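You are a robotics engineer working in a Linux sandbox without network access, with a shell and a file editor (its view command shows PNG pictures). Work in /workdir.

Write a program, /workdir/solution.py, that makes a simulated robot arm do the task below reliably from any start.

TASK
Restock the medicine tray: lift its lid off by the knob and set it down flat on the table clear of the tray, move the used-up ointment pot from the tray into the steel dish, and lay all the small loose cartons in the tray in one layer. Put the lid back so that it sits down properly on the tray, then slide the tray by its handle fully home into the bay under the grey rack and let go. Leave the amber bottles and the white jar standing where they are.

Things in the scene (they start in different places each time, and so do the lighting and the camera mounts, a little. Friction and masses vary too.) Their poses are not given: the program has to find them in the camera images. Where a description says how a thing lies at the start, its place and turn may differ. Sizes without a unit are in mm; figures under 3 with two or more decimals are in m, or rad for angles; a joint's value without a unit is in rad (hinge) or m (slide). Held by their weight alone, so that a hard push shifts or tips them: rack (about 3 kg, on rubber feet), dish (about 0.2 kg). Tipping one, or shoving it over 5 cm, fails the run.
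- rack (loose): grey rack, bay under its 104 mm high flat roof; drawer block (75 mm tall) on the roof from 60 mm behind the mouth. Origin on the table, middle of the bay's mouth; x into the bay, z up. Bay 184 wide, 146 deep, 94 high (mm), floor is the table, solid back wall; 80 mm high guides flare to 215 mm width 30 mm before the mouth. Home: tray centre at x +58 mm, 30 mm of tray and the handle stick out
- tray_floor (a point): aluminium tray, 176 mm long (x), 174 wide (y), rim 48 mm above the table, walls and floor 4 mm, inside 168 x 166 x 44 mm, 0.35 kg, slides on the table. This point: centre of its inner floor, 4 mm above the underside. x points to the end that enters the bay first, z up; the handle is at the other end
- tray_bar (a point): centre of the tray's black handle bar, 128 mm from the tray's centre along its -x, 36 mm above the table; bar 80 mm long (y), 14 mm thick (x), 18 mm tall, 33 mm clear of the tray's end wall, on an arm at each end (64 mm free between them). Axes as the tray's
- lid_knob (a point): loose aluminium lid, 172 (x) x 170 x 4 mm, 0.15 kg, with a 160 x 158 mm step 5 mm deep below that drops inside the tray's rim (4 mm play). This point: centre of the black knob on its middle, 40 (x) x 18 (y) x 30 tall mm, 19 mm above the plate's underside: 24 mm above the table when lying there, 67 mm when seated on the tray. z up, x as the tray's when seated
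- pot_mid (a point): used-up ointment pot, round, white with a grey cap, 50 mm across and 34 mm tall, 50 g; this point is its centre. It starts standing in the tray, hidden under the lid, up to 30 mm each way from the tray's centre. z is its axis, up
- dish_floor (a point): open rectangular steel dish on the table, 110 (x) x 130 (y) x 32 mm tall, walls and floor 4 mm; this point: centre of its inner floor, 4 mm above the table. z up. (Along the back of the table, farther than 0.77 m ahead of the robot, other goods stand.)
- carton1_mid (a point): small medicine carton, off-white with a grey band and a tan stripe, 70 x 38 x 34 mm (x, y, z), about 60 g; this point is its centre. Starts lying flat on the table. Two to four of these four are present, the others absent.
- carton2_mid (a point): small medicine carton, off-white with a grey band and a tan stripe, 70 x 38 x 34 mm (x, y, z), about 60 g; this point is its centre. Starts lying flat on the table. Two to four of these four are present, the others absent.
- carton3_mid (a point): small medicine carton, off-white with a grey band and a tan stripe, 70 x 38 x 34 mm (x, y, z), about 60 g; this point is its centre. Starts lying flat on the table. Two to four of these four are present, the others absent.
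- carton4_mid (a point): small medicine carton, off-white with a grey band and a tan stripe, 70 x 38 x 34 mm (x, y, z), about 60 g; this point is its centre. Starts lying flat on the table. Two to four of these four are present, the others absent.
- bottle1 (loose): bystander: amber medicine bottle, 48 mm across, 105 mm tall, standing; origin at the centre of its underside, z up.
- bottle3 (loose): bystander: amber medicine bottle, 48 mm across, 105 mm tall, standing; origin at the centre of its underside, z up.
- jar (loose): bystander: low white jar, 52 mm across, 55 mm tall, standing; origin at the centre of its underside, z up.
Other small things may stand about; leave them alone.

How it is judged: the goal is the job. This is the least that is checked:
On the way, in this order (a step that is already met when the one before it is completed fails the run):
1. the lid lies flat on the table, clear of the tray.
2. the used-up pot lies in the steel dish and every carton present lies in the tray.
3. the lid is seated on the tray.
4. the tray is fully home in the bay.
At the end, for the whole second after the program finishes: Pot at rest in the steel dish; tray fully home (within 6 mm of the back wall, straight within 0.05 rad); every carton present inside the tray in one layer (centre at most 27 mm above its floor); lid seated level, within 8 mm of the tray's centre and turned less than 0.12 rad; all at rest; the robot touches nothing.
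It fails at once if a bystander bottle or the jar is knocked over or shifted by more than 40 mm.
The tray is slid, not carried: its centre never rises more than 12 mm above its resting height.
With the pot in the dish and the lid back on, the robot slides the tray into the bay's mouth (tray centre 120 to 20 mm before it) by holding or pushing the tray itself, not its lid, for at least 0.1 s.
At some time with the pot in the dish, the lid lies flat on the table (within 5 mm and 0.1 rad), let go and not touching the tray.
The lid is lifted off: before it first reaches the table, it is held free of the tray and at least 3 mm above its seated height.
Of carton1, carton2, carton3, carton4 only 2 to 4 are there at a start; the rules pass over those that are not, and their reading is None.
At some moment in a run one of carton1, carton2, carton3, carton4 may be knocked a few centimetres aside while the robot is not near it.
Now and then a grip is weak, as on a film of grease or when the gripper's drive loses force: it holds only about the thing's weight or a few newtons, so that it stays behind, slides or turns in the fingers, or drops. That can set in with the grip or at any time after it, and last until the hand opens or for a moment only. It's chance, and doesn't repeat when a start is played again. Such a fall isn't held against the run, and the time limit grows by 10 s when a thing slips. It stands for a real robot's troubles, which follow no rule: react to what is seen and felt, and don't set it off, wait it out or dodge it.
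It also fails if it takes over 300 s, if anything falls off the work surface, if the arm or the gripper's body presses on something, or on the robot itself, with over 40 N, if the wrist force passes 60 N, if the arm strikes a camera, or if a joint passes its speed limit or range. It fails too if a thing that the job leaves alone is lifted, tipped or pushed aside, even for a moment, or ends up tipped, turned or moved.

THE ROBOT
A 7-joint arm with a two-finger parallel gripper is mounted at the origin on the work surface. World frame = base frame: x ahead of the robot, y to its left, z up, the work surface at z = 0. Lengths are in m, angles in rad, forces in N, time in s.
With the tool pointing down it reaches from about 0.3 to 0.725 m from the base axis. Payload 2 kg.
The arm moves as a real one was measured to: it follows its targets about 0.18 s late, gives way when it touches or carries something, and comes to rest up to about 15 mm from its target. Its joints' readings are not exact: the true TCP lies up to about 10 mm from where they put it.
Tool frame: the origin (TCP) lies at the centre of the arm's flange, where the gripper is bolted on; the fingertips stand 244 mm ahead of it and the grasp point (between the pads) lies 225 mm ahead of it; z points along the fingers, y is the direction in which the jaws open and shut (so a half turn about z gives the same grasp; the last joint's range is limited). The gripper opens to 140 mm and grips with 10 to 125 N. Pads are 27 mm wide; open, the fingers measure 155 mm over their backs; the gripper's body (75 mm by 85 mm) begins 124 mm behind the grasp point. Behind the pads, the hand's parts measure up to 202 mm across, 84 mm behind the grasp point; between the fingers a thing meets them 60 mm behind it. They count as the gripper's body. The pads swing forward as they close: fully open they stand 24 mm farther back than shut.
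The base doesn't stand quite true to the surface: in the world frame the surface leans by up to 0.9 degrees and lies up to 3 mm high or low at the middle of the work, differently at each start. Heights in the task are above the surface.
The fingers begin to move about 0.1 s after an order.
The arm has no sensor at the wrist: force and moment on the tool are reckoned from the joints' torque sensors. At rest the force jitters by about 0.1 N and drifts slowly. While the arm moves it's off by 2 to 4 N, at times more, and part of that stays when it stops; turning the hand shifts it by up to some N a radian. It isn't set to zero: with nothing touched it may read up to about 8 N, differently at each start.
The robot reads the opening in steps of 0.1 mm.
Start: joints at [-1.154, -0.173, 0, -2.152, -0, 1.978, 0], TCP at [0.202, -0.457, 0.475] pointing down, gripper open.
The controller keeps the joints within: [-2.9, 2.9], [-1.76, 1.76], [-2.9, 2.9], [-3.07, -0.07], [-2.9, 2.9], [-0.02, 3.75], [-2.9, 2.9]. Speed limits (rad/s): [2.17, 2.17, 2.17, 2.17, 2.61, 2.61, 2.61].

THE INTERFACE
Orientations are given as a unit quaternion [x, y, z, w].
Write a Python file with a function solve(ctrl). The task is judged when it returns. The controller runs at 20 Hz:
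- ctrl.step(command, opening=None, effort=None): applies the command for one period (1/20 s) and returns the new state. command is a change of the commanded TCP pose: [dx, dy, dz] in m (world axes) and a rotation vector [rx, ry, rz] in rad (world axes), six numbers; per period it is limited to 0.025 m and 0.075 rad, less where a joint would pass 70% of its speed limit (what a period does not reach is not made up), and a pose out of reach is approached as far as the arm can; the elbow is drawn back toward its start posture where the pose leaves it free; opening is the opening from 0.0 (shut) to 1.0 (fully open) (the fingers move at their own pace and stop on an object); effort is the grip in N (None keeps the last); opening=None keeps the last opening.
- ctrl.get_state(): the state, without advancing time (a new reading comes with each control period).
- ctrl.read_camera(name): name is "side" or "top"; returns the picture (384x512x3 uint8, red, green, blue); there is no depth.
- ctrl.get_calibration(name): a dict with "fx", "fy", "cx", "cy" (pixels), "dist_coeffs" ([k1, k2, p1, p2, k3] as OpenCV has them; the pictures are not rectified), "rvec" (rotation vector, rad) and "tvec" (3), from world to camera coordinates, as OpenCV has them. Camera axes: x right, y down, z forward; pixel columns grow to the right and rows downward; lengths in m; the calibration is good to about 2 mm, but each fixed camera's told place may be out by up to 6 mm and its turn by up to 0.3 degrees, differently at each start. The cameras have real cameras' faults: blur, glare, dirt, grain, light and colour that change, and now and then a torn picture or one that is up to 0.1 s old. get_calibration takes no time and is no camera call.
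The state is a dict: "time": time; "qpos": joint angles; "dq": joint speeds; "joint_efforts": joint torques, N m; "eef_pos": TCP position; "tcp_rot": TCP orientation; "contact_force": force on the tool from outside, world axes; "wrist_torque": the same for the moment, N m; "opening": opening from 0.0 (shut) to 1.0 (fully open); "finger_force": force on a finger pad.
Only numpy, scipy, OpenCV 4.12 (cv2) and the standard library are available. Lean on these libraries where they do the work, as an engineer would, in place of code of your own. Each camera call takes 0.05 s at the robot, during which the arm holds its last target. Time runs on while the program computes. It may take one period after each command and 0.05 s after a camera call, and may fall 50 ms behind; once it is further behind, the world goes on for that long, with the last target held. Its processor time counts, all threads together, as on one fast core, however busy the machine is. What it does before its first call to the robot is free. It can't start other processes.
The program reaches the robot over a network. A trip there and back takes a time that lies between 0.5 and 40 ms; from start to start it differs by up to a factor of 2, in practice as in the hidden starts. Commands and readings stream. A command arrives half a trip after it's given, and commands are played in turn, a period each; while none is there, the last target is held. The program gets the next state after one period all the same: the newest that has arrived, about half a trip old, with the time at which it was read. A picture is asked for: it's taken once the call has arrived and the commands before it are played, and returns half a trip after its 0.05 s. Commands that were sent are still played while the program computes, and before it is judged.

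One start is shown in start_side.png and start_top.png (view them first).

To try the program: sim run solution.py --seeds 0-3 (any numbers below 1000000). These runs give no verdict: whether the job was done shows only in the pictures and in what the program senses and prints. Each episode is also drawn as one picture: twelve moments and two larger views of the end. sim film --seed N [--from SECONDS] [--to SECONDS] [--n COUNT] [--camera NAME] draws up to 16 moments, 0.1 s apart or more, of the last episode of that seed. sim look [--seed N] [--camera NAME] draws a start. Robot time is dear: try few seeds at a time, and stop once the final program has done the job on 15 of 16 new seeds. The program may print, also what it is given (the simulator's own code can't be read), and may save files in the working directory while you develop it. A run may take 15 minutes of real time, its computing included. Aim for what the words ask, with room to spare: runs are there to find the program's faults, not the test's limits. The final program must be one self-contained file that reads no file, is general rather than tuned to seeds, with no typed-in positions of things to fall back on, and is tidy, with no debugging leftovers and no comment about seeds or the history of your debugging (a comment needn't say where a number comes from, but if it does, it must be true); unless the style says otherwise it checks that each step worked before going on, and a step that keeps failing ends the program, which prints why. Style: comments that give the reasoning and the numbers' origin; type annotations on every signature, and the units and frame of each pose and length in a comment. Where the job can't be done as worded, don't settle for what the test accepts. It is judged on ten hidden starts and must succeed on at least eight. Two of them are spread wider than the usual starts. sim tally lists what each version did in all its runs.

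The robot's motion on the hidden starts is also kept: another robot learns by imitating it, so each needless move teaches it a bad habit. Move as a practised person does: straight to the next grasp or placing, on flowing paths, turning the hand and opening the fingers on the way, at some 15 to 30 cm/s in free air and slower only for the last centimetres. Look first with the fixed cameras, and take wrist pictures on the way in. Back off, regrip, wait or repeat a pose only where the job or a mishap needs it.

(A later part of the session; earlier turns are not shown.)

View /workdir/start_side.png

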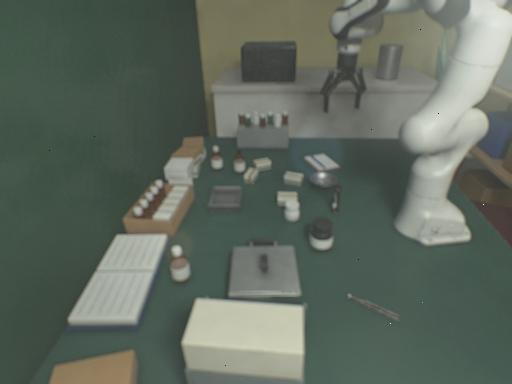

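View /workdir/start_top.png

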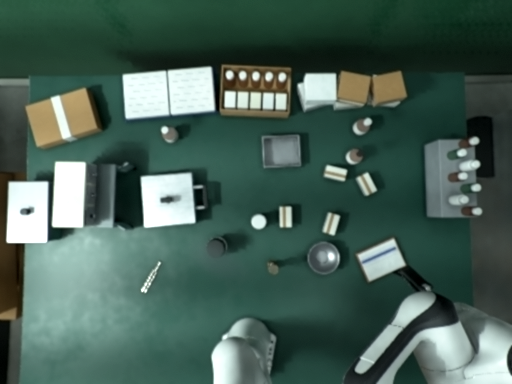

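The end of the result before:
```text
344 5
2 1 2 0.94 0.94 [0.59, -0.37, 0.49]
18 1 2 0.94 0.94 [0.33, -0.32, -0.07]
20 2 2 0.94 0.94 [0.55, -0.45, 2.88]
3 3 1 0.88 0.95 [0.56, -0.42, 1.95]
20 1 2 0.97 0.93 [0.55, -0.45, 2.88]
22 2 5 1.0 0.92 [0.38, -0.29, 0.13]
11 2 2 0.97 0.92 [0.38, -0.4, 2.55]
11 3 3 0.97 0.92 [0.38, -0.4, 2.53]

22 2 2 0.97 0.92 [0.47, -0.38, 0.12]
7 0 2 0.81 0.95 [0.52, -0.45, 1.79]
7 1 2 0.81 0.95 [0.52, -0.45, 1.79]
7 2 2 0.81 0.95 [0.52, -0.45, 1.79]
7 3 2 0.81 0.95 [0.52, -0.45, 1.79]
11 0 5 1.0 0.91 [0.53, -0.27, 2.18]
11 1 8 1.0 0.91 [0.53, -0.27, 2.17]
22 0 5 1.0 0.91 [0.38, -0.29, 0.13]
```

```bash
cd /workdir; sed -i '/^N=/,$d' dev/t3.py; cat >> dev/t3.py <<'E'
N=344; rows.sort(key=lambda r:-r[5]-.2*r[4]); R=[]
for r in rows[:600]:
    if not any(q[1:3]==r[1:3] and apart(q[6],r[6])<.03 for q in R): R.append(r)
print(max(r[3] for r in R[:N]))
for r in R[N-8:N]+[('-',)]+R[N:N+10]:print(*r[1:])
E
python3 dev/t3.py
```

```text
8
20 0 2 0.91 0.92 [0.55, -0.45, 2.88]
20 3 2 0.91 0.92 [0.55, -0.45, 2.89]
22 1 5 1.0 0.9 [0.38, -0.29, 0.13]
26 1 2 0.78 0.93 [0.47, -0.43, 2.86]
26 2 2 0.78 0.93 [0.47, -0.43, 2.86]
26 3 2 0.78 0.93 [0.47, -0.43, 2.86]
11 0 2 0.69 0.84 [0.48, -0.41, -0.13]
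11 1 2 0.69 0.82 [0.49, -0.4, -0.13]

9 2 4 0.56 0.84 [0.75, -0.38, 2.09]
9 1 4 0.59 0.83 [0.75, -0.38, 2.05]
11 0 3 0.62 0.82 [0.76, -0.4, 2.04]
11 1 3 0.59 0.82 [0.76, -0.4, 2.04]
9 3 4 0.53 0.83 [0.75, -0.38, 2.04]
9 0 4 0.56 0.82 [0.75, -0.38, 2.03]
17 2 4 0.59 0.81 [0.68, -0.42, 2.26]
17 3 4 0.56 0.81 [0.68, -0.42, 2.26]
22 0 3 0.66 0.79 [0.74, -0.43, 2.43]
17 0 4 0.59 0.8 [0.68, -0.42, 2.26]
```

```bash
cd /workdir; PYTHONPATH=dev python3 - <<'E'
from ed import sub
sub('dev/p1.py',
('def find_boxes','# ------------'),'''def fit_box(top: View, guess: Vector, size: Vector) -> Array | None:
    """Flat pose of an off-white box of a size that lies on the table close to guess."""
    edges = outline(size, size[2])
    fit = top.fit(guess, edges, (2.5, 2))
    if 0.45 < quality(fit) < 0.9:
        # A side that faces the camera can be as bright as the top; the outline is then its foot.
        facing = edges[:, 3:5] * np.sign(to_local(fit.pose, top.camera.place)) > 0
        lid = edges
        for lit in (facing[:, 0], facing[:, 1], facing.any(1)):
            model = lid - np.outer(lit, (0, 0, size[2], 0, 0, 0))
            other = top.fit(fit.pose, model, (2.5, 2))
            if quality(other) > quality(fit) + 0.05:
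                fit, edges = other, model
    # Round things, and parts of larger ones, are not evenly bright inside and dark outside.
    margins = np.array([-0.005, -0.002, 0.008, 0.011])
    levels = [top.sample(top.red, to_world(fit.pose, edges[:, :3] + m * edges[:, 3:])) for m in margins]
    if quality(fit) < 0.78 or fit.visible < 0.8:
        return None
    likeness = np.corrcoef(np.ravel(levels), np.repeat(margins < 0, len(edges)))[0, 1]
    return fit.pose if likeness > 0.85 else None


def find_boxes(top: View, size: Vector, grid: Grid, tries: int) -> list[Array]:
    """Flat poses of the off-white boxes of a size, among the likeliest few places in a grid."""
    found: list[Array] = []
    for guess in top.rectangles(size, size[2], grid, tries):
        pose = fit_box(top, guess, size)
        if pose is not None and all(apart(pose, other) > 0.03 for other in found):
            found.append(pose)
    return found


def find_pot(views: Sequence[View], grid: Grid, z: float) -> tuple[Array, float]:
    """Place (x, y) in a grid of the likeliest circle of the pot's size at height z, and how
    clear it is (0 to 1). The cap may be brighter or darker than what is round it."""
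    score = np.zeros(grid.shape, np.float32)
    reach = round(POT[0] / 2 / grid.cell) + 3
    x, y = np.mgrid[-reach:reach + 1, -reach:reach + 1] * grid.cell
    ring = np.exp(-((np.hypot(x, y) - POT[0] / 2) / 0.002) ** 2 + 2j * np.arctan2(y, x))
    ring /= np.abs(ring).sum()
    for view in views:
        slope_x, slope_y = np.gradient(view.camera.flatten(view.red, grid, z), grid.cell * 1000)
        # Doubling the slope's angle drops its sign; slopes under 2 levels per mm fade out.
        direction = (slope_x + 1j * slope_y) ** 2 / (slope_x ** 2 + slope_y ** 2 + 4)
        direction *= view.camera.flatten(view.hidden, grid, z) == 0
        for part in (np.real, np.imag):
            score += cv2.filter2D(part(direction), -1, part(ring), borderType=cv2.BORDER_CONSTANT)
    return grid.xy[np.unravel_index(score.argmax(), grid.shape)], float(score.max() / len(views))


''',
'rack: Array, dish: Array, cartons: list[Array]) -> None:','''rack: Array, known: list[tuple[Array, Vector]]) -> None:
        """rack is a flat pose; known lists the rectangles (flat pose, size) that are left out."""''',
('        for carton in cartons:','        labels ='),'''        for thing in known:  # blur and their sides widen them by up to 14 mm
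            taken &= box_distance(*thing, TABLE.xy) > 0.014
''',
'tall = taken & (box_distance(dish, DISH, TABLE.xy) > 0.012)','tall = taken.copy()',
'taken |= tall | (box_distance(dish, DISH, TABLE.xy) < 0)','taken |= tall',
'(light - np.log(around + 12.0) > 0.2)','(rgb[..., 0] - around > np.minimum(0.22 * (around + 12.0), 20))',
'''[x, y, z, yaw, pitch]: the point between the shut fingertips, the heading of the tool's x axis
and the lean about the jaws' axis (0 is straight down).''','''[x, y, z, yaw]: the point between the shut fingertips and the heading of the tool's x axis, with
the tool pointing down.''')
sub('dev/t1.py','WORK,.8); cl=Clutter(top,side,rack,dish,cs)','WORK,14); cl=Clutter(top,side,rack,[(dish,DISH),(lid.pose,TRAY)]+[(c,CARTON) for c in cs])',
'len(find_boxes(top,CARTON,WORK,.5))',"[len(find_boxes(View(top.camera,[f],balls),CARTON,WORK,20)) for f in d['top']]")
E
python3 dev/t1.py | sed 's/ t0.*dish//' | cut -c1-40 | paste - - -
cat > dev/p2.py <<'E'


# ---------------------------------------------------------------- the arm

PERIOD = 0.05
TOOL = 0.244  # flange to the shut fingertips
STROKE = 0.140
PAD_WIDTH, PAD_THICK = 0.027, 0.0075
KNUCKLE = 0.028  # how far a finger's joint stands out from its pad's face, measured in pictures
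CRUISE, TURN_RATE, ACCELERATION = 0.28, 1.0, 0.7  # m/s, rad/s, m/s^2
APPROACH, FEEL = 0.08, 0.03  # m/s: near things, and where a touch is expected
# The arm's links (a, d, twist in quarter turns; modified DH). They reproduce its TCP readings.
LINKS = ((0, 0.333, 0), (0, 0, -1), (0, 0.316, 1), (0.0825, 0, 1), (-0.0825, 0.384, -1), (0, 0, 1),
         (0.088, 0.107, 1))
# By how much friction holds each joint behind its target, from a fit to logged moves.
STICTION = np.array([0.003, 0.007, 0.0, 0.008, 0.008, 0.011, 0.018])


class Mishap(Exception):
    """Something went wrong that a fresh look and another try may mend."""


def setback(gap: float) -> float:
    """How far the fingertips stand back from their shut place when open by gap (a swing of 24 mm)."""
    return 0.024 * (gap / STROKE) ** 2.4


def pointing_down(yaw: float) -> Rotation:
    """Tool orientation for a hand pose's yaw."""
    return Rotation.from_euler("xz", (np.pi, yaw))


def skeleton(joints: Vector) -> tuple[Array, Array]:
    """World points (7, 3) on the joints' axes, the last one the flange, and the axes (7, 3)."""
    turns = Rotation.from_euler("XZ", [(link[2] * np.pi / 2, q) for link, q in zip(LINKS, joints)])
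    point, frame, points, axes = np.zeros(3), np.eye(3), [], []
    for (a, d, _), turn in zip(LINKS, turns.as_matrix()):
        point = point + a * frame[:, 0]
        frame = frame @ turn
        point = point + d * frame[:, 2]
        points.append(point)
        axes.append(frame[:, 2])
    return np.array(points), np.array(axes)


def timed(path: Array, end_speed: float, top_speed: float = CRUISE) -> Array:
    """A dense path of hand poses resampled at one pose per period, within the speed limits."""
    moves = np.diff(path, axis=0) * (1, 1, 1, 0.1)  # a radian counts as 10 cm
    lengths = np.linalg.norm(moves, axis=1) + 1e-9
    tangents = moves / lengths[:, None]
    bend = np.linalg.norm(np.gradient(tangents, axis=0), axis=1) / lengths + 1e-9
    limit = np.minimum(np.sqrt(ACCELERATION / bend), 0.1 * TURN_RATE / (np.abs(tangents[:, 3]) + 1e-9))
    squared = np.append(np.clip(limit, 0.02, top_speed), max(end_speed, 0.01)) ** 2
    squared[0] = 0.02 ** 2
    gain = 2 * ACCELERATION * np.append(0, np.cumsum(lengths))
    squared = np.minimum(np.minimum.accumulate(squared - gain) + gain,
                         np.minimum.accumulate((squared + gain)[::-1])[::-1] - gain)
    speeds = np.sqrt(squared)
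    times = np.append(0, np.cumsum(2 * lengths / (speeds[1:] + speeds[:-1])))
    ticks = np.linspace(0, times[-1], int(np.ceil(times[-1] / PERIOD)) + 1)[1:]
    return np.column_stack([np.interp(ticks, times, column) for column in path.T])


def arch(start: Array, end: Array, height: float) -> Array:
    """Dense hand poses up from start, across at height and down to end, the corners rounded."""
    height = max(height, start[2], end[2])
    over_start, over_end = (np.array([p[0], p[1], height, p[3]]) for p in (start, end))
    inward = (over_end - over_start) * min(0.49, 0.09 / max(apart(start, end), 1e-6))
    share = np.linspace(0, 1, 30)[:, None]
    halves = []
    for foot, corner, across in ((start, over_start, inward), (end, over_end, -inward)):
        down = np.array([0, 0, max(foot[2] - height, -0.045), 0])
        halves.append(np.vstack([foot, corner + (1 - share) ** 2 * down + share ** 2 * across]))
    return evenly(np.vstack([halves[0], halves[1][::-1]]))


def evenly(path: Array) -> Array:
    """A path of hand poses resampled every 4 mm or so."""
    way = np.append(0, np.cumsum(np.linalg.norm(np.diff(path, axis=0) * (1, 1, 1, 0.1), axis=1)))
    stations = np.linspace(0, way[-1], int(way[-1] / 0.004) + 4)
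    return np.column_stack([np.interp(stations, way, column) for column in path.T])


class Arm:
    """Servo for the fingertips. All its hand poses are as the joints' readings put them."""

    def __init__(self, ctrl: Any) -> None:
        self.ctrl = ctrl
        self.state = ctrl.get_state()
        self.sent = (np.array(self.state["eef_pos"]), Rotation.from_quat(self.state["tcp_rot"]))
        self.target = np.zeros(4)
        self.target = self.pose()
        self.history = deque([np.append(self.state["time"], self.target)], maxlen=12)
        self.forces = deque([np.array(self.state["contact_force"])], maxlen=8)
        self.unloaded = self.forces[0]
        self.trim = np.zeros(6)  # integral term: shift and rotation vector
        self.lateness = np.zeros(6)  # where the hand should be by now, less where it is
        self.rubbing = np.zeros(7)  # each joint's friction, -1 to 1
        self.gap, self.effort = STROKE, 30.0
        self.holding: float | None = None  # width of the thing in the hand
        self.pressing = np.zeros(3)  # direction in which a contact keeps the hand from following

    def pose(self) -> Array:
        """The hand pose now."""
        frame = Rotation.from_quat(self.state["tcp_rot"]).as_matrix()
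        yaw = self.target[3] + wrapped(np.arctan2(frame[1, 0], frame[0, 0]) - self.target[3], 2 * np.pi)
        return np.append(self.state["eef_pos"] + TOOL * frame[:, 2], yaw)

    def opening(self) -> float:
        """The gap between the pads now."""
        return self.state["opening"] * STROKE

    def balls(self) -> Array:
        """Spheres (n, 4: centre, radius) that enclose the arm and the gripper's body."""
        points, axes = skeleton(self.state["qpos"])
        flange, tool = points[6], axes[6]
        elbow_side = points[4] + 0.07 * axes[5] * np.sign(axes[5] @ axes[1])
        limbs = ((points[0], points[2], 0.075), (points[3], points[4], 0.075), (points[3], elbow_side, 0.06),
                 (points[4], flange - 0.107 * tool, 0.06), (flange - 0.16 * tool, flange - 0.03 * tool, 0.06),
                 (flange, flange + 0.13 * tool, 0.05))
        return np.vstack([np.insert(np.linspace(a, b, 8), 3, radius, 1) for a, b, radius in limbs])

    def step(self, target: Array | None = None) -> None:
        """Spend one period on the way to a hand pose (by default the last one)."""
        target = self.target if target is None else np.array(target, float)
        # The arm runs about 0.2 s late. Only what it misses beyond that is fed back.
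        past = np.array(self.history)
        times = self.state["time"] - np.array([0.13, 0.2, 0.3])
        due = np.array([np.interp(times, past[:, 0], column).mean() for column in past.T[1:]])
        turn = pointing_down(due[3]) * Rotation.from_quat(self.state["tcp_rot"]).inv()
        self.lateness = np.append(due[:3] - self.pose()[:3], turn.as_rotvec())
        error = self.lateness - np.append(self.pressing * (self.pressing @ self.lateness[:3]), (0, 0, 0))
        most = np.repeat((0.025, 0.07), 3)
        self.trim = np.clip(self.trim + 2.8 * PERIOD * error, -most, most)
        # Friction changes sides when a joint reverses; that is made up for in advance.
        points, axes = skeleton(self.state["qpos"])
        jacobian = np.vstack([np.cross(axes, target[:3] - points).T, axes.T]) * (STICTION > 0)
        twist = np.insert(target - self.target, 3, (0, 0))
        self.rubbing = np.clip(self.rubbing + np.linalg.pinv(jacobian) @ twist / 0.004, -1, 1)
        extra = self.trim + 0.35 * error + jacobian @ (STICTION * self.rubbing)

        rotation = Rotation.from_rotvec(extra[3:]) * pointing_down(target[3])
        shift = target[:3] + extra[:3] - rotation.apply((0, 0, TOOL)) - self.sent[0]
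        spin = (rotation * self.sent[1].inv()).as_rotvec()
        # Kept within the controller's limits, so that its target stays known.
        scale = 1 / max(1, np.linalg.norm(shift) / 0.024, np.linalg.norm(spin) / 0.07)
        self.sent = (self.sent[0] + scale * shift, Rotation.from_rotvec(scale * spin) * self.sent[1])
        self.state = self.ctrl.step(np.append(shift, spin) * scale, self.gap / STROKE, self.effort)
        self.target = target
        self.history.append(np.append(self.state["time"], target))
        self.forces.append(np.array(self.state["contact_force"]))

    def watch(self) -> None:
        """Raise Mishap if the thing in the hand is gone."""
        if self.holding is not None and self.opening() < self.holding - 0.009:
            raise Mishap("it slipped out of the fingers")

    def follow(self, path: Array, revise: Callable[[], Array | None] | None = None) -> None:
        """Run through timed hand poses in free air. revise may return a new last pose at any
        period, and the rest of the path then bends over to it."""
        path = path.copy()
        for index in range(len(path)):
            self.step(path[index])
            self.watch()
            if index > 8 and np.linalg.norm(self.forces[-1] - self.unloaded) > 28:
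                self.yield_to_contact()
                raise Mishap("the hand met something on its way")
            end = revise() if revise and index < len(path) - 1 else None
            if end is not None:
                left = len(path) - index - 1
                path[index + 1:] += np.outer(ease(np.arange(1, left + 1) / max(left - 4, 1)), end - path[-1])

    def yield_to_contact(self) -> None:
        """Stop where the hand is, rather than at the target that has run ahead."""
        self.target = self.pose()
        self.history = deque([np.append(self.state["time"], self.target)], maxlen=12)
        self.step()

    def shift(self, end: Array, speed: float = CRUISE) -> None:
        """Move straight to a hand pose."""
        self.follow(timed(evenly(np.array([self.target, end])), 0.0, speed))

    def lower(self, end: Array, tolerance: float, beyond: float = 0.0) -> bool:
        """Go down to a hand pose, or feel on by up to beyond below it; True if stopped by a touch.

        At first the hand holds back until it is within tolerance of the upright line through end."""
        unloaded = np.median(self.forces, 0)[2]
        heights = deque([self.pose()[2] + 1] * 2, maxlen=2)
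        speed, first_z, patience, waited = FEEL, self.target[2], 24, 0
        while waited < 12:
            target = self.target + np.clip(end - self.target, -0.003, 0.003) * (1, 1, 0, 1)
            above = target[2] - end[2] - (0.006 if beyond else 0.0)
            wanted = np.clip(np.sqrt(ACCELERATION * max(above, 0)), FEEL, APPROACH)
            if patience and first_z - target[2] < 0.01 and apart(self.pose(), end) > tolerance:
                wanted, patience = max(0.008 - first_z + target[2], 0) * 8, patience - 1
            speed = min(wanted, speed + ACCELERATION * PERIOD)
            target[2] = max(target[2] - speed * PERIOD, end[2] - beyond)
            self.step(target)
            self.watch()
            z, push = self.pose()[2], self.forces[-1][2] - unloaded
            stalled = heights[0] - z < 0.4 * FEEL * 2 * PERIOD and z - target[2] > 0.005
            heights.append(z)
            # The pads feel the lightest touch; the wrist's reading wanders by some newtons.
            if (self.holding is None and self.state["finger_force"] > 0.5) or push > (2.5 if stalled else 9):
                self.target[2], self.trim[2], self.pressing = z, 0.0, np.array([0, 0, 1.0])
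                for entry in self.history:
                    entry[3] = z
                return True
            waited += target[2] <= end[2] - beyond
            if waited and z < target[2] + 0.002:
                break
        return False


class HandEye:
    """Offset from a place as the arm reads it to that place as seen (z: above the table).

    It is linear in x and y, and a Kalman filter learns it. The spreads it starts with follow from
    the task's figures for the joints' readings, the cameras' mounts and the table's lean."""

    def __init__(self) -> None:
        self.terms = np.zeros(9)
        self.covariance = np.diag(np.array([0.006, 0.008, 0.008] * 2 + [0.006, 0.012, 0.012]) ** 2)

    @staticmethod
    def row(place: Vector, direction: Vector) -> Array:
        """Weights of the terms in the offset at a place along a direction (x, y[, z])."""
        return np.kron(np.append(direction, 0)[:3], (1, place[0] - np.mean(REACH), place[1]))

    def offset(self, place: Vector) -> Array:
        """What to add to a hand pose as read to get it as seen."""
        return np.array([self.row(place, axis) @ self.terms for axis in np.eye(3)] + [0.0])

    def learn(self, row: Array, value: float, noise: float) -> None:
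        """Take in that row @ terms was measured as value; a wild one means a slip and is dropped."""
        spread = row @ self.covariance @ row + noise ** 2
        surprise = value - row @ self.terms
        if surprise ** 2 < 3.2 ** 2 * spread:
            gain = self.covariance @ row / spread
            self.terms = self.terms + gain * surprise
            self.covariance = self.covariance - np.outer(gain, gain) * spread
E
cat > dev/p3.py <<'E'


# ---------------------------------------------------------------- the job

UP = np.array([0.0, 0.0, 1.0, 0.0])  # a hand pose's z
TRIES = 4  # per thing
GRIP_Z = 0.011  # fingertips above what a carton or the pot stands on
HANDLE = (0.050, 0.084)  # outline of the bar and its arms, tray frame
LAST_JOINT = 2.45  # how far it is turned at most, well within its range


class Thing(NamedTuple):
    """A carton or the pot, to be gripped across its y axis."""
    pose: Array  # flat pose, as seen
    size: tuple[float, float, float]  # as it lies
    base: float = 0.0  # height of its underside above the table


class Grasp(NamedTuple):
    """How to take a thing."""
    hand: Array  # hand pose, as seen
    gap: float  # between the pads on the way down
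    score: float  # roughly the least clearance


class Job:
    """What is known of the scene, and the steps. Poses are as seen unless they are called read."""

    def __init__(self, ctrl: Any) -> None:
        self.ctrl, self.arm, self.eye = ctrl, Arm(ctrl), HandEye()
        self.cameras = {name: Camera(ctrl.get_calibration(name)) for name in ("top", "side")}
        self.laid: list[Array] = []  # flat poses of the cartons in the tray
        self.lid_z = LID_TOP_SEATED
        top, side = self.look("top", 3), self.look("side", 2)
        lid = find_lid(top, COARSE, LID_TOP_SEATED)
        if lid is None:
            raise Failure("the tray was not found")
        align_side_camera(side, lid.pose)
        self.rack = find_rack(top, side, lid.pose)
        self.lid = np.append(lid.pose[:2], self.rack[2] + wrapped(lid.pose[2] - self.rack[2], np.pi / 2))
        self.tray = self.lid.copy()
        self.dish = find_dish(top, [(self.tray, TRAY), (self.rack, (2 * RACK_BACK, BLOCK[1]))])
        self.loose = [Thing(pose, CARTON) for pose in find_boxes(top, CARTON, WORK, 14)]
        known = [(self.tray, TRAY), (self.handle(), HANDLE), (self.dish, DISH)]
        self.clutter = Clutter(top, side, self.rack, known + [thing[:2] for thing in self.loose])

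    def look(self, name: str, frames: int = 1) -> View:
        """The mean of some pictures from a camera."""
        return View(self.cameras[name], [self.ctrl.read_camera(name) for _ in range(frames)], self.arm.balls())

    def handle(self) -> Array:
        """Flat pose of the middle of the tray's handle."""
        return np.append(to_world(self.tray, (-(TRAY[0] + HANDLE[0]) / 2, 0)), self.tray[2])

    def read(self, hand: Array) -> Array:
        """A hand pose as the arm reads it."""
        return hand - self.eye.offset(hand)

    def hand(self, place: Vector, z: float, yaw: float) -> Array:
        """The hand pose with the least turn from now that is at yaw or half turns from it."""
        yaws = yaw + np.pi * np.arange(-3, 4)
        yaws = yaws[np.abs(np.arctan2(place[1], place[0]) - yaws) < LAST_JOINT]
        return np.array([place[0], place[1], z, yaws[np.abs(yaws - self.arm.target[3]).argmin()]])

    def room(self, points: Array, but: Array | None = None) -> Array:
        """Distance from points (..., 2) to the nearest thing or wall, except the carton at but."""
        distances = [TABLE.read(self.clutter.to_any, points), box_distance(self.handle(), HANDLE, points)]
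        for pose, size in ((self.tray, TRAY), (self.dish, DISH)):
            distances.append(np.abs(box_distance(pose, size, points) + FLOOR / 2) - FLOOR / 2)
        for pose in [thing.pose for thing in self.loose] + self.laid:
            if pose is not but:  # nudging a carton does no harm, so it counts a little smaller
                distances.append(box_distance(pose, CARTON, points) + 0.003)
        return np.min(distances, 0)

    def plan_grasp(self, thing: Thing, turns: Vector = (0.0,), slides: Vector = (0.0,)) -> Grasp:
        """The grasp with the most room for the fingers, turned by one of turns from the thing's
        yaw and moved along its length by one of slides."""
        options = np.array(list(product(turns, slides, (0, -0.003, 0.003, -0.006, 0.006),
                                        (0.016, 0.012, 0.009, 0.006, 0.004))))
        turn, slide, aside, play = options.T
        yaw = thing.pose[2] + turn
        along, across = heading(yaw).T, heading(yaw + np.pi / 2).T
        place = thing.pose[:2] + along * slide[:, None] + across * aside[:, None]

        def corners(out: float) -> Array:
            """Points (6, options, 2) on both fingers, out from the pads' faces."""
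            return np.array([place + along * x * PAD_WIDTH + across * y * (thing.size[1] / 2 + play + out)[:, None]
                             for x in (-0.5, 0, 0.5) for y in (-1, 1)])

        outside = np.minimum(self.room(corners(PAD_THICK), thing.pose),
                             TABLE.read(self.clutter.to_tall, corners(KNUCKLE)) + 0.004).min(0)
        # Landing on the thing itself only costs a second try, so less room will do on that side.
        inside = play - np.abs(aside) + 0.002
        hands = {y: self.hand(thing.pose, 0.0, y)[3] for y in set(yaw)}
        yaw = np.array([hands[y] for y in yaw])
        score = (np.minimum(outside, inside) - 0.15 * np.abs(slide) - 0.05 * np.abs(aside)
                 - 0.002 * np.abs(yaw - self.arm.target[3]) - (inside < 0.0055))
        best = score.argmax()
        z = thing.base + max(GRIP_Z, thing.size[2] - 0.03)
        return Grasp(np.array([*place[best], z, yaw[best]]), thing.size[1] + 2 * play[best], score[best])

    def plan_lid_place(self) -> Array:
        """A free flat pose for the lid, with the hand's yaw; near the tray, but not hiding it."""
        places = TABLE.xy[::4, ::4].reshape(-1, 2)
        radius, azimuth = np.hypot(*places.T), np.arctan2(places[:, 1], places[:, 0])
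        free = np.minimum(self.room(TABLE.xy), box_distance(self.tray, TRAY, TABLE.xy))
        for thing in self.loose:  # room for the fingers, even after a knock
            free = np.minimum(free, box_distance(thing.pose, CARTON, TABLE.xy) - 0.04)
        usable = ((radius > REACH[0] + 0.04) & (radius < REACH[1] - 0.06) & (places[:, 0] > LID[0] * 0.7)
                  & (TABLE.read(free, places) > LID[0] / 2))
        places, azimuth = places[usable], azimuth[usable]
        best_score, best = -np.inf, None
        for turn in np.linspace(-np.pi / 2, np.pi / 2, 13):
            yaw = self.hand(self.lid, 0.0, self.lid[2])[3] + turn
            room = TABLE.read(free, places[:, None] + patch(LID, 10) @ turned(yaw).T).min(1, initial=1.0)
            # A turned lid shows the arm's offset in a second direction, and the hand has to come
            # round to the cartons' places anyway.
            score = (8 * np.minimum(room, 0.04) - np.linalg.norm(places - self.tray[:2], axis=1)
                     + 0.08 * abs(np.sin(turn)))
            score[(room < 0.018) | (np.abs(azimuth - yaw) > LAST_JOINT - 0.3)] = -np.inf
            if score.max(initial=-np.inf) > best_score:
                best_score, best = score.max(), np.append(places[score.argmax()], yaw)
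        if best is None:
            raise Failure("there is no room for the lid on the table")
        return best

    def travel(self, end: Array, hang: float = 0.0, radius: float = 0.06,
               revise: Callable[[], Array | None] | None = None) -> None:
        arm = self.arm
        height = max(self.clutter.highest(arm.target, end, radius), TRAY[2]) + hang + 0.04
        height = max(height, end[2] + 0.03) - self.eye.offset(end)[2]
        start = arm.target.copy()
        start[2] = min(start[2], height)
        path = arch(start, self.read(end), height)
        path[:, 2] += (arm.target[2] - start[2]) * (1 - ease(np.linspace(0, 1.15, len(path))))
        arm.pressing = np.zeros(3)
        arm.follow(timed(path, APPROACH), revise)

    def grip(self, width: float, effort: float) -> None:
        arm = self.arm
        arm.gap, arm.effort = 0.0, effort
        arm.step()
        self.top = self.look("top")
        before = STROKE
        for _ in range(20):
            arm.step()
            if before - arm.opening() < 0.0005 and (arm.state["finger_force"] > 0.5 or before < 0.002):
                break
            before = arm.opening()
        if abs(arm.opening() - width) > 0.006:
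            raise Mishap(f"the fingers closed to {arm.opening() * 1000:.0f} mm")
        arm.holding = arm.opening()

    def release(self, play: float) -> None:
        arm = self.arm
        arm.gap, arm.holding = arm.opening() + 2 * play, None
        arm.step()
        self.top = self.look("top")
        self.side = self.look("side")
        for _ in range(12):
            if arm.opening() > arm.gap - play:
                break
            arm.step()

    def take_lid(self) -> None:
        arm = self.arm
        hand = self.hand(self.lid, self.lid_z - setback(0.056), self.lid[2])
        z0 = arm.target[2]
        def rev() -> None:
            if arm.pose()[2] > min(z0 + 0.045, 0.09): arm.gap = 0.056
        self.travel(hand + UP * (KNOB[2] + 0.02), revise=rev)
        if not arm.lower(self.read(hand), 0.005, 0.018):
            raise Mishap("no lid")
        self.plate = arm.pose()[2] + setback(0.056)
        self.eye.learn(self.eye.row(hand, UP), self.lid_z - self.plate, 0.0007)
        for _ in range(2):
            arm.step(arm.target + UP * 0.003)
        self.grip(KNOB[1], 60)
        self.taken = arm.pose()

    def along(self, pose: Array) -> float:
        return float((pose[:2] - (self.taken + self.eye.offset(self.taken))[:2]) @ heading(self.taken[3]))

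    def learn_placing(self, before: Array, taken: Array, after: Array, left: Array, noise: float) -> None:
        eye = self.eye
        a1, a2, j = heading(taken[3]), heading(left[3]), heading(left[3] + np.pi / 2)
        eye.learn(eye.row(left, j), j @ (after[:2] - left[:2]), noise)
        eye.learn(eye.row(left, a2) - eye.row(taken, a1), a2 @ (after[:2] - left[:2]) - a1 @ (before[:2] - taken[:2]), noise)

    def run(self) -> None:
        arm, eye = self.arm, self.eye
        spot = self.plan_lid_place()
        self.take_lid()
        f = self.look("side").fit(self.lid, LID_SEATED_EDGES)
        j = heading(self.taken[3] + np.pi / 2)
        eye.learn(eye.row(self.lid, j), j @ (f.pose[:2] - self.taken[:2]), 0.001)
        over = self.taken[2] - self.plate
        end = np.array([*spot[:2], LID_TOP_LYING + over, spot[2]])
        self.travel(end + UP * 0.03, 0.015, 0.135)
        arm.lower(self.read(end), 0.008, 0.018)
        left = arm.pose()
        eye.learn(eye.row(left, UP), end[2] - left[2], 0.0015)
        self.release(0.012)
        f = self.top.fit(spot, LID_LYING_EDGES, (5, 3, 2))
        self.learn_placing(self.lid, self.taken, f.pose, left, 0.001)
        self.lid, self.lid_z = f.pose, LID_TOP_LYING
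        t = self.top.fit(self.tray, TRAY_EDGES); print(f, t, self.tray)
        self.tray = t.pose
        p, c = find_pot([self.top, self.side], Grid.about(self.tray, 0.07, 0.001), 0.038); print("pot", p, c)
        things = [Thing(np.append(p, 0), POT, FLOOR)] + list(self.loose)
        slots = [(0.036, 0.0395), (0.036, -0.0395), (-0.036, 0.0395), (-0.036, -0.0395)]
        for k, th in enumerate(things):
            if k:
                found = find_boxes(self.top, CARTON, Grid.about(th.pose, .1, .004), 4)
                found = [q for q in found if apart(q, th.pose) < .05]
                self.loose.pop(0)
                if found: th = Thing(found[0], CARTON)
            g = self.plan_grasp(th, slides=(0, -.008, .008, -.016, .016)) if k else self.plan_grasp(th, np.linspace(0, np.pi, 12, endpoint=False))
            print(g)
            def rev() -> None:
                if arm.pose()[2] > 0.06: arm.gap = g.gap
            self.travel(g.hand + UP * 0.05, revise=rev)
            print("touch", arm.lower(self.read(g.hand), 0.003))
            self.grip(th.size[1], 30); self.taken = arm.pose()
            z = (self.taken + eye.offset(self.taken))[2] - th.base + FLOOR
            end = self.hand(to_world(self.tray, slots[k - 1]), z, self.tray[2] + np.pi / 2) if k else self.hand(self.dish, z, self.dish[2])
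            end[:2] -= self.along(th.pose) * heading(end[3])
            self.travel(end + UP * 0.062, 0.015)
            self.look("side")
            print("touch", arm.lower(self.read(end), 0.0025, 0.015), arm.pose() - self.read(end))
            self.release(0.005)
        self.take_lid()
        end = self.hand(self.tray, LID_TOP_SEATED + self.taken[2] - self.plate, self.tray[2])
        end[:2] -= self.along(self.lid) * heading(end[3])
        self.travel(end + UP * 0.022, 0.015, 0.135)
        print("seat", arm.lower(self.read(end), 0.001, 0.012), arm.pose() - self.read(end))
        self.release(0.009)
        bar = self.hand(to_world(self.tray, (BAR_X, 0)), 0.02, self.tray[2] + np.pi / 2)
        self.travel(bar + UP * 0.05, 0.025)
        print("touch", arm.lower(self.read(bar), 0.003))
        self.grip(BAR_THICK, 60); self.look("side")
        x0, y0 = to_local(self.rack, self.tray); a0 = self.tray[2] - self.rack[2]
        path = []
        for x in np.linspace(x0, HOME_X - 0.02, 80):
            u = 1 - ease((x - x0) / (-0.115 - x0))
            tr = np.append(to_world(self.rack, (x, y0 * u)), self.rack[2] + a0 * u)
            path.append(self.read(np.array([*to_world(tr, (BAR_X, 0)), bar[2], bar[3] + tr[2] - self.tray[2]])))
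        arm.follow(timed(np.array(path), FEEL, 0.12))
        d = np.append(heading(self.rack[2]), 0); f0 = np.median(arm.forces, 0); arm.pressing = d
        for _ in range(40):
            arm.step(arm.target + np.append(d, 0) * FEEL * PERIOD)
            if (f0 - arm.forces[-1]) @ d > 7: break
        arm.yield_to_contact()
        print("home", to_local(self.rack, arm.pose() + eye.offset(arm.pose())) - (BAR_X, 0))
        self.release(0.01); arm.pressing = np.zeros(3)
        arm.shift(arm.target + UP * 0.1)


def solve(ctrl: Any) -> None:
    Job(ctrl).run()
E
cat > dev/rec.py <<'E'


import pickle as _pk, time as _tm, traceback as _tb
_solve = solve
def solve(ctrl):
    np.set_printoptions(precision=4, suppress=True, linewidth=200)
    R = dict(log=[], pics=[], ev=[], cal={n: ctrl.get_calibration(n) for n in ('top', 'side')})
    st, lk, ln = Arm.step, Job.look, HandEye.learn
    def step(self, target=None):
        st(self, target); R['log'].append((self.target.copy(), self.pose(), self.lateness.copy(), self.trim.copy(), self.rubbing.copy(), self.state))
    def look(self, name, frames=1):
        v = lk(self, name, frames)
        R['pics'].append(dict(name=name, rgb=v.rgb.round().astype('u1'), state=self.arm.state, balls=self.arm.balls(), pose=self.arm.pose(), off=self.eye.offset(self.arm.pose()), centre=v.camera.centre.copy(), hold=self.arm.holding, tray=getattr(self,'tray',None), rack=getattr(self,'rack',None), laid=list(getattr(self,'laid',[]))))
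        return v
    def learn(self, row, value, noise):
        R['ev'].append('%.1f learn %s surprise %.1f sd %.1f' % (ctrl.get_state()['time'], np.round(row[::3], 1), 1e3 * (value - row @ self.terms), 1e3 * np.sqrt(row @ self.covariance @ row + noise ** 2))); ln(self, row, value, noise); R['terms'] = self.terms
    Arm.step, Job.look, HandEye.learn = step, look, learn
    try: _solve(ctrl)
    except Exception: print(_tb.format_exc())
    finally:
        Arm.step, Job.look, HandEye.learn = st, lk, ln
        name = 'cap_%d.pkl' % (int(abs(R['cal']['top']['tvec'][0]) * 1e9)); _pk.dump(R, open(name, 'wb')); print(name)
E
cat > dev/run.sh <<'E'
cd /workdir; cat dev/p1.py dev/p2.py dev/p3.py > solution.py; cat solution.py $2 dev/rec.py > dev/recorded.py
sim run dev/recorded.py --seeds $1 > /tmp/o.txt; sed 's/(forces smoothed.*limit)//' /tmp/o.txt | grep -v -e cap_ -e 'printed:'
python3 - <<'F'
import re,os
for s,n in re.findall(r'seed (\d+):.*?(cap_\d+\.pkl)',open('/tmp/o.txt').read(),re.S): os.rename(n,f'data/r{s}.pkl')
F
E
bash dev/run.sh 0-1
```

```text
0 1.00 0.40 3 [3, 3, 3, 3]  1.00/0.57 1.	1 1.00 0.38 2 [2, 2, 2, 2]  1.00/0.49 1.	2 1.00 0.48 3 [3, 3, 3, 3]  1.00/0.83 0.
3 1.00 0.47 2 [2, 2, 2, 2]  1.00/0.85 0.	4 1.00 0.37 3 [3, 3, 3, 3]  1.00/0.47 1.	5 0.98 0.43 2 [2, 2, 2, 2]  1.00/0.54 0.
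6 1.00 0.55 3 [3, 3, 3, 3]  1.00/0.72 1.	7 1.00 0.49 3 [3, 3, 3, 3]  1.00/0.62 1.	8 1.00 0.44 4 [4, 4, 4, 4]  1.00/0.70 1.
9 0.98 0.51 4 [4, 4, 4, 4]  1.00/0.97 1.	10 1.00 0.37 4 [4, 4, 4, 4]  1.00/0.52 1	11 1.00 0.48 4 [4, 4, 4, 4]  1.00/0.77 0
12 1.00 0.53 3 [3, 3, 3, 3]  1.00/0.50 0	13 0.98 0.52 2 [2, 2, 2, 2]  1.00/0.41 1	14 0.98 0.56 3 [3, 3, 3, 3]  1.00/0.58 0
15 1.00 0.40 2 [2, 2, 2, 2]  1.00/0.56 0	16 1.00 0.48 3 [3, 3, 3, 3]  1.00/0.49 1	17 1.00 0.38 3 [3, 3, 3, 3]  1.00/0.75 0
18 1.00 0.49 2 [2, 2, 2, 2]  1.00/1.07 0	19 1.00 0.39 3 [3, 3, 3, 3]  1.00/0.39 1	20 1.00 0.61 3 [3, 3, 3, 3]  1.00/0.70 1
21 0.98 0.46 2 [2, 2, 2, 2]  1.00/0.55 1	22 1.00 0.52 4 [4, 4, 4, 4]  1.00/0.64 1	23 1.00 0.47 4 [4, 4, 4, 4]  1.00/0.44 1
24 1.00 0.47 3 [3, 3, 3, 3]  0.97/0.73 1	25 0.98 0.40 2 [2, 2, 2, 2]  1.00/0.57 1	26 1.00 0.46 3 [3, 3, 3, 3]  1.00/0.70 1
27 1.00 0.55 2 [2, 2, 2, 2]  1.00/0.74 1	28 1.00 0.48 3 [3, 3, 3, 3]  1.00/0.54 1	29 1.00 0.47 2 [2, 2, 2, 2]  1.00/0.48 1
seed 0: ran (62.98 s, 0.2 s of it while the program computed)
  peaks : {'wrist_N': 12.29, 'joint_speed': 0.44}
    Fit(pose=array([ 0.2965,  0.4848, -0.5716]), support=0.9446486830711365, visible=0.6726486429276013, growth=1.1007162946771298) Fit(pose=array([0.5179, 0.2432, 1.5407]), support=0.9897959232330322, visible=1.0, growth=0.5964014109083039) [0.5171 0.2437 1.5328]
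    pot [0.5459 0.2682] 0.4575899839401245
    Grasp(hand=array([ 0.5438,  0.2661,  0.015 , -0.7854]), gap=np.float64(0.082), score=np.float64(0.014145493609069464))
    touch False
    touch True [0.0012 0.0006 0.0004 0.0044]
    Grasp(hand=array([ 0.4404, -0.2523,  0.011 , -0.3898]), gap=np.float64(0.07), score=np.float64(0.014884204949615388))
    touch False
    touch True [ 0.0021  0.0009 -0.0011 -0.    ]
    Grasp(hand=array([ 0.4271, -0.3495,  0.011 , -1.5821]), gap=np.float64(0.07), score=np.float64(0.014895919918360676))
    touch False
    touch True [ 0.0053 -0.002   0.0431 -0.0171]
    Grasp(hand=array([ 0.5399, -0.3599,  0.011 ,  0.3825]), gap=np.float64(0.07), score=np.float64(0.017174983338437883))
    touch False
    touch True [ 0.0013  0.     -0.0109 -0.0011]
    seat True [ 0.0013  0.0008 -0.0003 -0.0005]
    touch False
    home [0.0593 0.0004]
seed 1: ran (5.97 s, 0.25 s of it while the program computed)
  peaks : {'wrist_N': 11.0, 'joint_speed': 0.36}
    Traceback (most recent call last):
      File "/workdir/dev/recorded.py", line 1009, in solve
        try: _solve(ctrl)
             ~~~~~~^^^^^^
      File "/workdir/dev/recorded.py", line 991, in solve
        Job(ctrl).run()
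        ~~~~~~~~~~~~~^^
      File "/workdir/dev/recorded.py", line 924, in run
        self.take_lid()
        ~~~~~~~~~~~~~^^
      File "/workdir/dev/recorded.py", line 909, in take_lid
        self.grip(KNOB[1], 60)
        ~~~~~~~~~^^^^^^^^^^^^^
      File "/workdir/dev/recorded.py", line 882, in grip
        raise Mishap(f"the fingers closed to {arm.opening() * 1000:.0f} mm")
    program.Mishap: the fingers closed to 0 mm
    
seed 0 drawn, picture: /workdir/pics/film_33_0.png
seed 1 drawn, picture: /workdir/pics/film_33_1.png
2 run
```

```bash
cd /workdir; cat > dev/pl.py <<'E'
import pickle,sys,numpy as np
from plot import plot
d=pickle.load(open(f'data/r{sys.argv[1]}.pkl','rb')); a,b=map(float,sys.argv[2:4]) if len(sys.argv)>2 else (0,999)
L=[l for l in d['log'] if a<=l[5]['time']<=b]; g=lambda k:np.array([l[5][k] for l in L]); c=lambda i:np.array([l[i] for l in L]); t=g('time')
plot(t,[('xy',c(1)[:,:2]),('z',np.c_[c(0)[:,2],c(1)[:,2]]*1e3),('late',c(2)[:,:3]*1e3),('rot',c(2)[:,3:]),('speed',np.linalg.norm(np.gradient(c(1)[:,:3],t,axis=0),axis=1)),('F',g('contact_force')),('op,ff',np.c_[np.minimum(g('opening')*140,90),g('finger_force')])],'/tmp/p.png',H=150)
E
cat > dev/pp.py <<'E'
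import pickle,sys,numpy as np,cv2
d=pickle.load(open(f'data/r{sys.argv[1]}.pkl','rb')); a,b=map(float,sys.argv[2:4]) if len(sys.argv)>2 else (0,999)
from p1 import *
ims=[]
for p in d['pics']:
    if a<=p['state']['time']<=b:
        v=View(Camera(d['cal'][p['name']]),[p['rgb']],p['balls']); o=p['rgb'][...,::-1].copy(); o[cv2.dilate(v.hidden,None)>v.hidden]=(0,0,255)
        o=o[100:300,70:420] if p['name']=='top' else o[130:330,90:440]
        ims.append(cv2.putText(o.copy(),'%.1f'%p['state']['time'],(3,15),0,.5,(0,255,255)))
while len(ims)%4: ims.append(ims[0]*0)
cv2.imwrite('/tmp/m0.png',np.vstack([np.hstack(ims[i:i+4]) for i in range(0,len(ims),4)]))
print('\n'.join(d['ev']))
E
python3 dev/pl.py 0; python3 dev/pp.py 1; cp /tmp/m0.png /tmp/m1.png; python3 dev/pp.py 0; python3 -c "
import pickle,numpy as np
np.set_printoptions(precision=4,suppress=True)
for l in pickle.load(open('data/r1.pkl','rb'))['log'][-24:]: print(round(l[5]['time'],2),l[0][:3],l[1][:3],l[5]['contact_force'].round(1),round(l[5]['finger_force'],1),round(l[5]['opening']*140))"
```

View /tmp/p.png

View /tmp/m0.png

```text
4.1 learn [0. 0. 1.] surprise -34.3 sd 6.7
4.8 learn [0. 0. 1.] surprise -9.0 sd 6.7
5.4 learn [ 1. -0.  0.] surprise -2.7 sd 6.4
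9.2 learn [0. 0. 1.] surprise -1.2 sd 4.1
9.4 learn [0.5 0.8 0. ] surprise 6.6 sd 6.6
9.4 learn [0.9 0.5 0. ] surprise 1.9 sd 3.1
48.5 learn [0. 0. 1.] surprise 0.1 sd 1.6
3.41 [0.5407 0.1861 0.1486] [0.5134 0.1342 0.1534] [ 0.3 -3.1 -0.9] 0.0 56
3.46 [0.5465 0.1972 0.1455] [0.5211 0.1473 0.1531] [-0.7 -4.6 -0.1] 0.0 56
3.51 [0.5514 0.2066 0.1415] [0.5286 0.1608 0.1526] [-0.7 -2.1 -0.5] 0.0 56
3.56 [0.5553 0.2139 0.1368] [0.5355 0.1742 0.1517] [-1.  -3.3 -0.4] 0.0 56
3.61 [0.5582 0.2195 0.1315] [0.5415 0.1871 0.1501] [-0.5 -2.1 -1.3] 0.0 56
3.66 [0.5604 0.2236 0.1254] [0.5466 0.1986 0.1474] [-0.7 -1.7 -1. ] 0.0 56
3.71 [0.5619 0.2264 0.1185] [0.5509 0.2084 0.1436] [ 0.5 -1.3 -0.5] 0.0 56
3.76 [0.5626 0.2278 0.1108] [0.5543 0.2162 0.1385] [-1.1 -0.4 -2.3] 0.0 56
3.81 [0.5627 0.228  0.1043] [0.557  0.2218 0.1321] [-1.  -1.5 -0.4] 0.0 56
3.86 [0.5627 0.228  0.0993] [0.5579 0.2249 0.1242] [-0.1 -2.8  1.1] 0.0 56
3.91 [0.5627 0.228  0.0961] [0.5568 0.2259 0.1148] [ 0.2 -2.5 -0.1] 0.0 56
3.96 [0.5627 0.228  0.0942] [0.5552 0.2257 0.1048] [-1.4 -3.2 -1.6] 0.0 56
4.01 [0.5627 0.228  0.0931] [0.5542 0.2253 0.0958] [-1.1 -2.9 -2.3] 0.0 56
4.06 [0.5627 0.228  0.0924] [0.5542 0.2252 0.0886] [-0.5 -3.6 -3.5] 0.0 56
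4.11 [0.5627 0.228  0.092 ] [0.5552 0.2254 0.0837] [-4.6 -5.2 22.1] 17.7 56
4.16 [0.5627 0.228  0.0867] [0.5586 0.2264 0.0847] [ 0.1 -3.3 -0.4] 0.0 56
4.21 [0.5627 0.228  0.0897] [0.5611 0.2275 0.0854] [-0.2 -4.1 -2.4] 0.0 56
4.26 [0.5627 0.228  0.0897] [0.5626 0.2286 0.0853] [-0.6 -3.8 -0.6] 0.0 56
4.39 [0.5627 0.228  0.0897] [0.5645 0.2306 0.0857] [-2.  -3.2 -2.8] 0.0 44
4.44 [0.5627 0.228  0.0897] [0.5649 0.2309 0.0865] [-1.1 -4.1 -2.3] 0.0 32
4.49 [0.5627 0.228  0.0897] [0.5653 0.2309 0.0873] [-0.4 -4.1 -1.9] 0.0 19
4.54 [0.5627 0.228  0.0897] [0.5659 0.2304 0.0882] [-1.2 -3.2 -2.4] 0.0 7
4.59 [0.5627 0.228  0.0897] [0.5665 0.2295 0.0889] [-1.7 -3.  -1.4] 0.0 0
4.64 [0.5627 0.228  0.0897] [0.5673 0.2284 0.0894] [-1.1 -3.8 -0.3] 0.0 0
```

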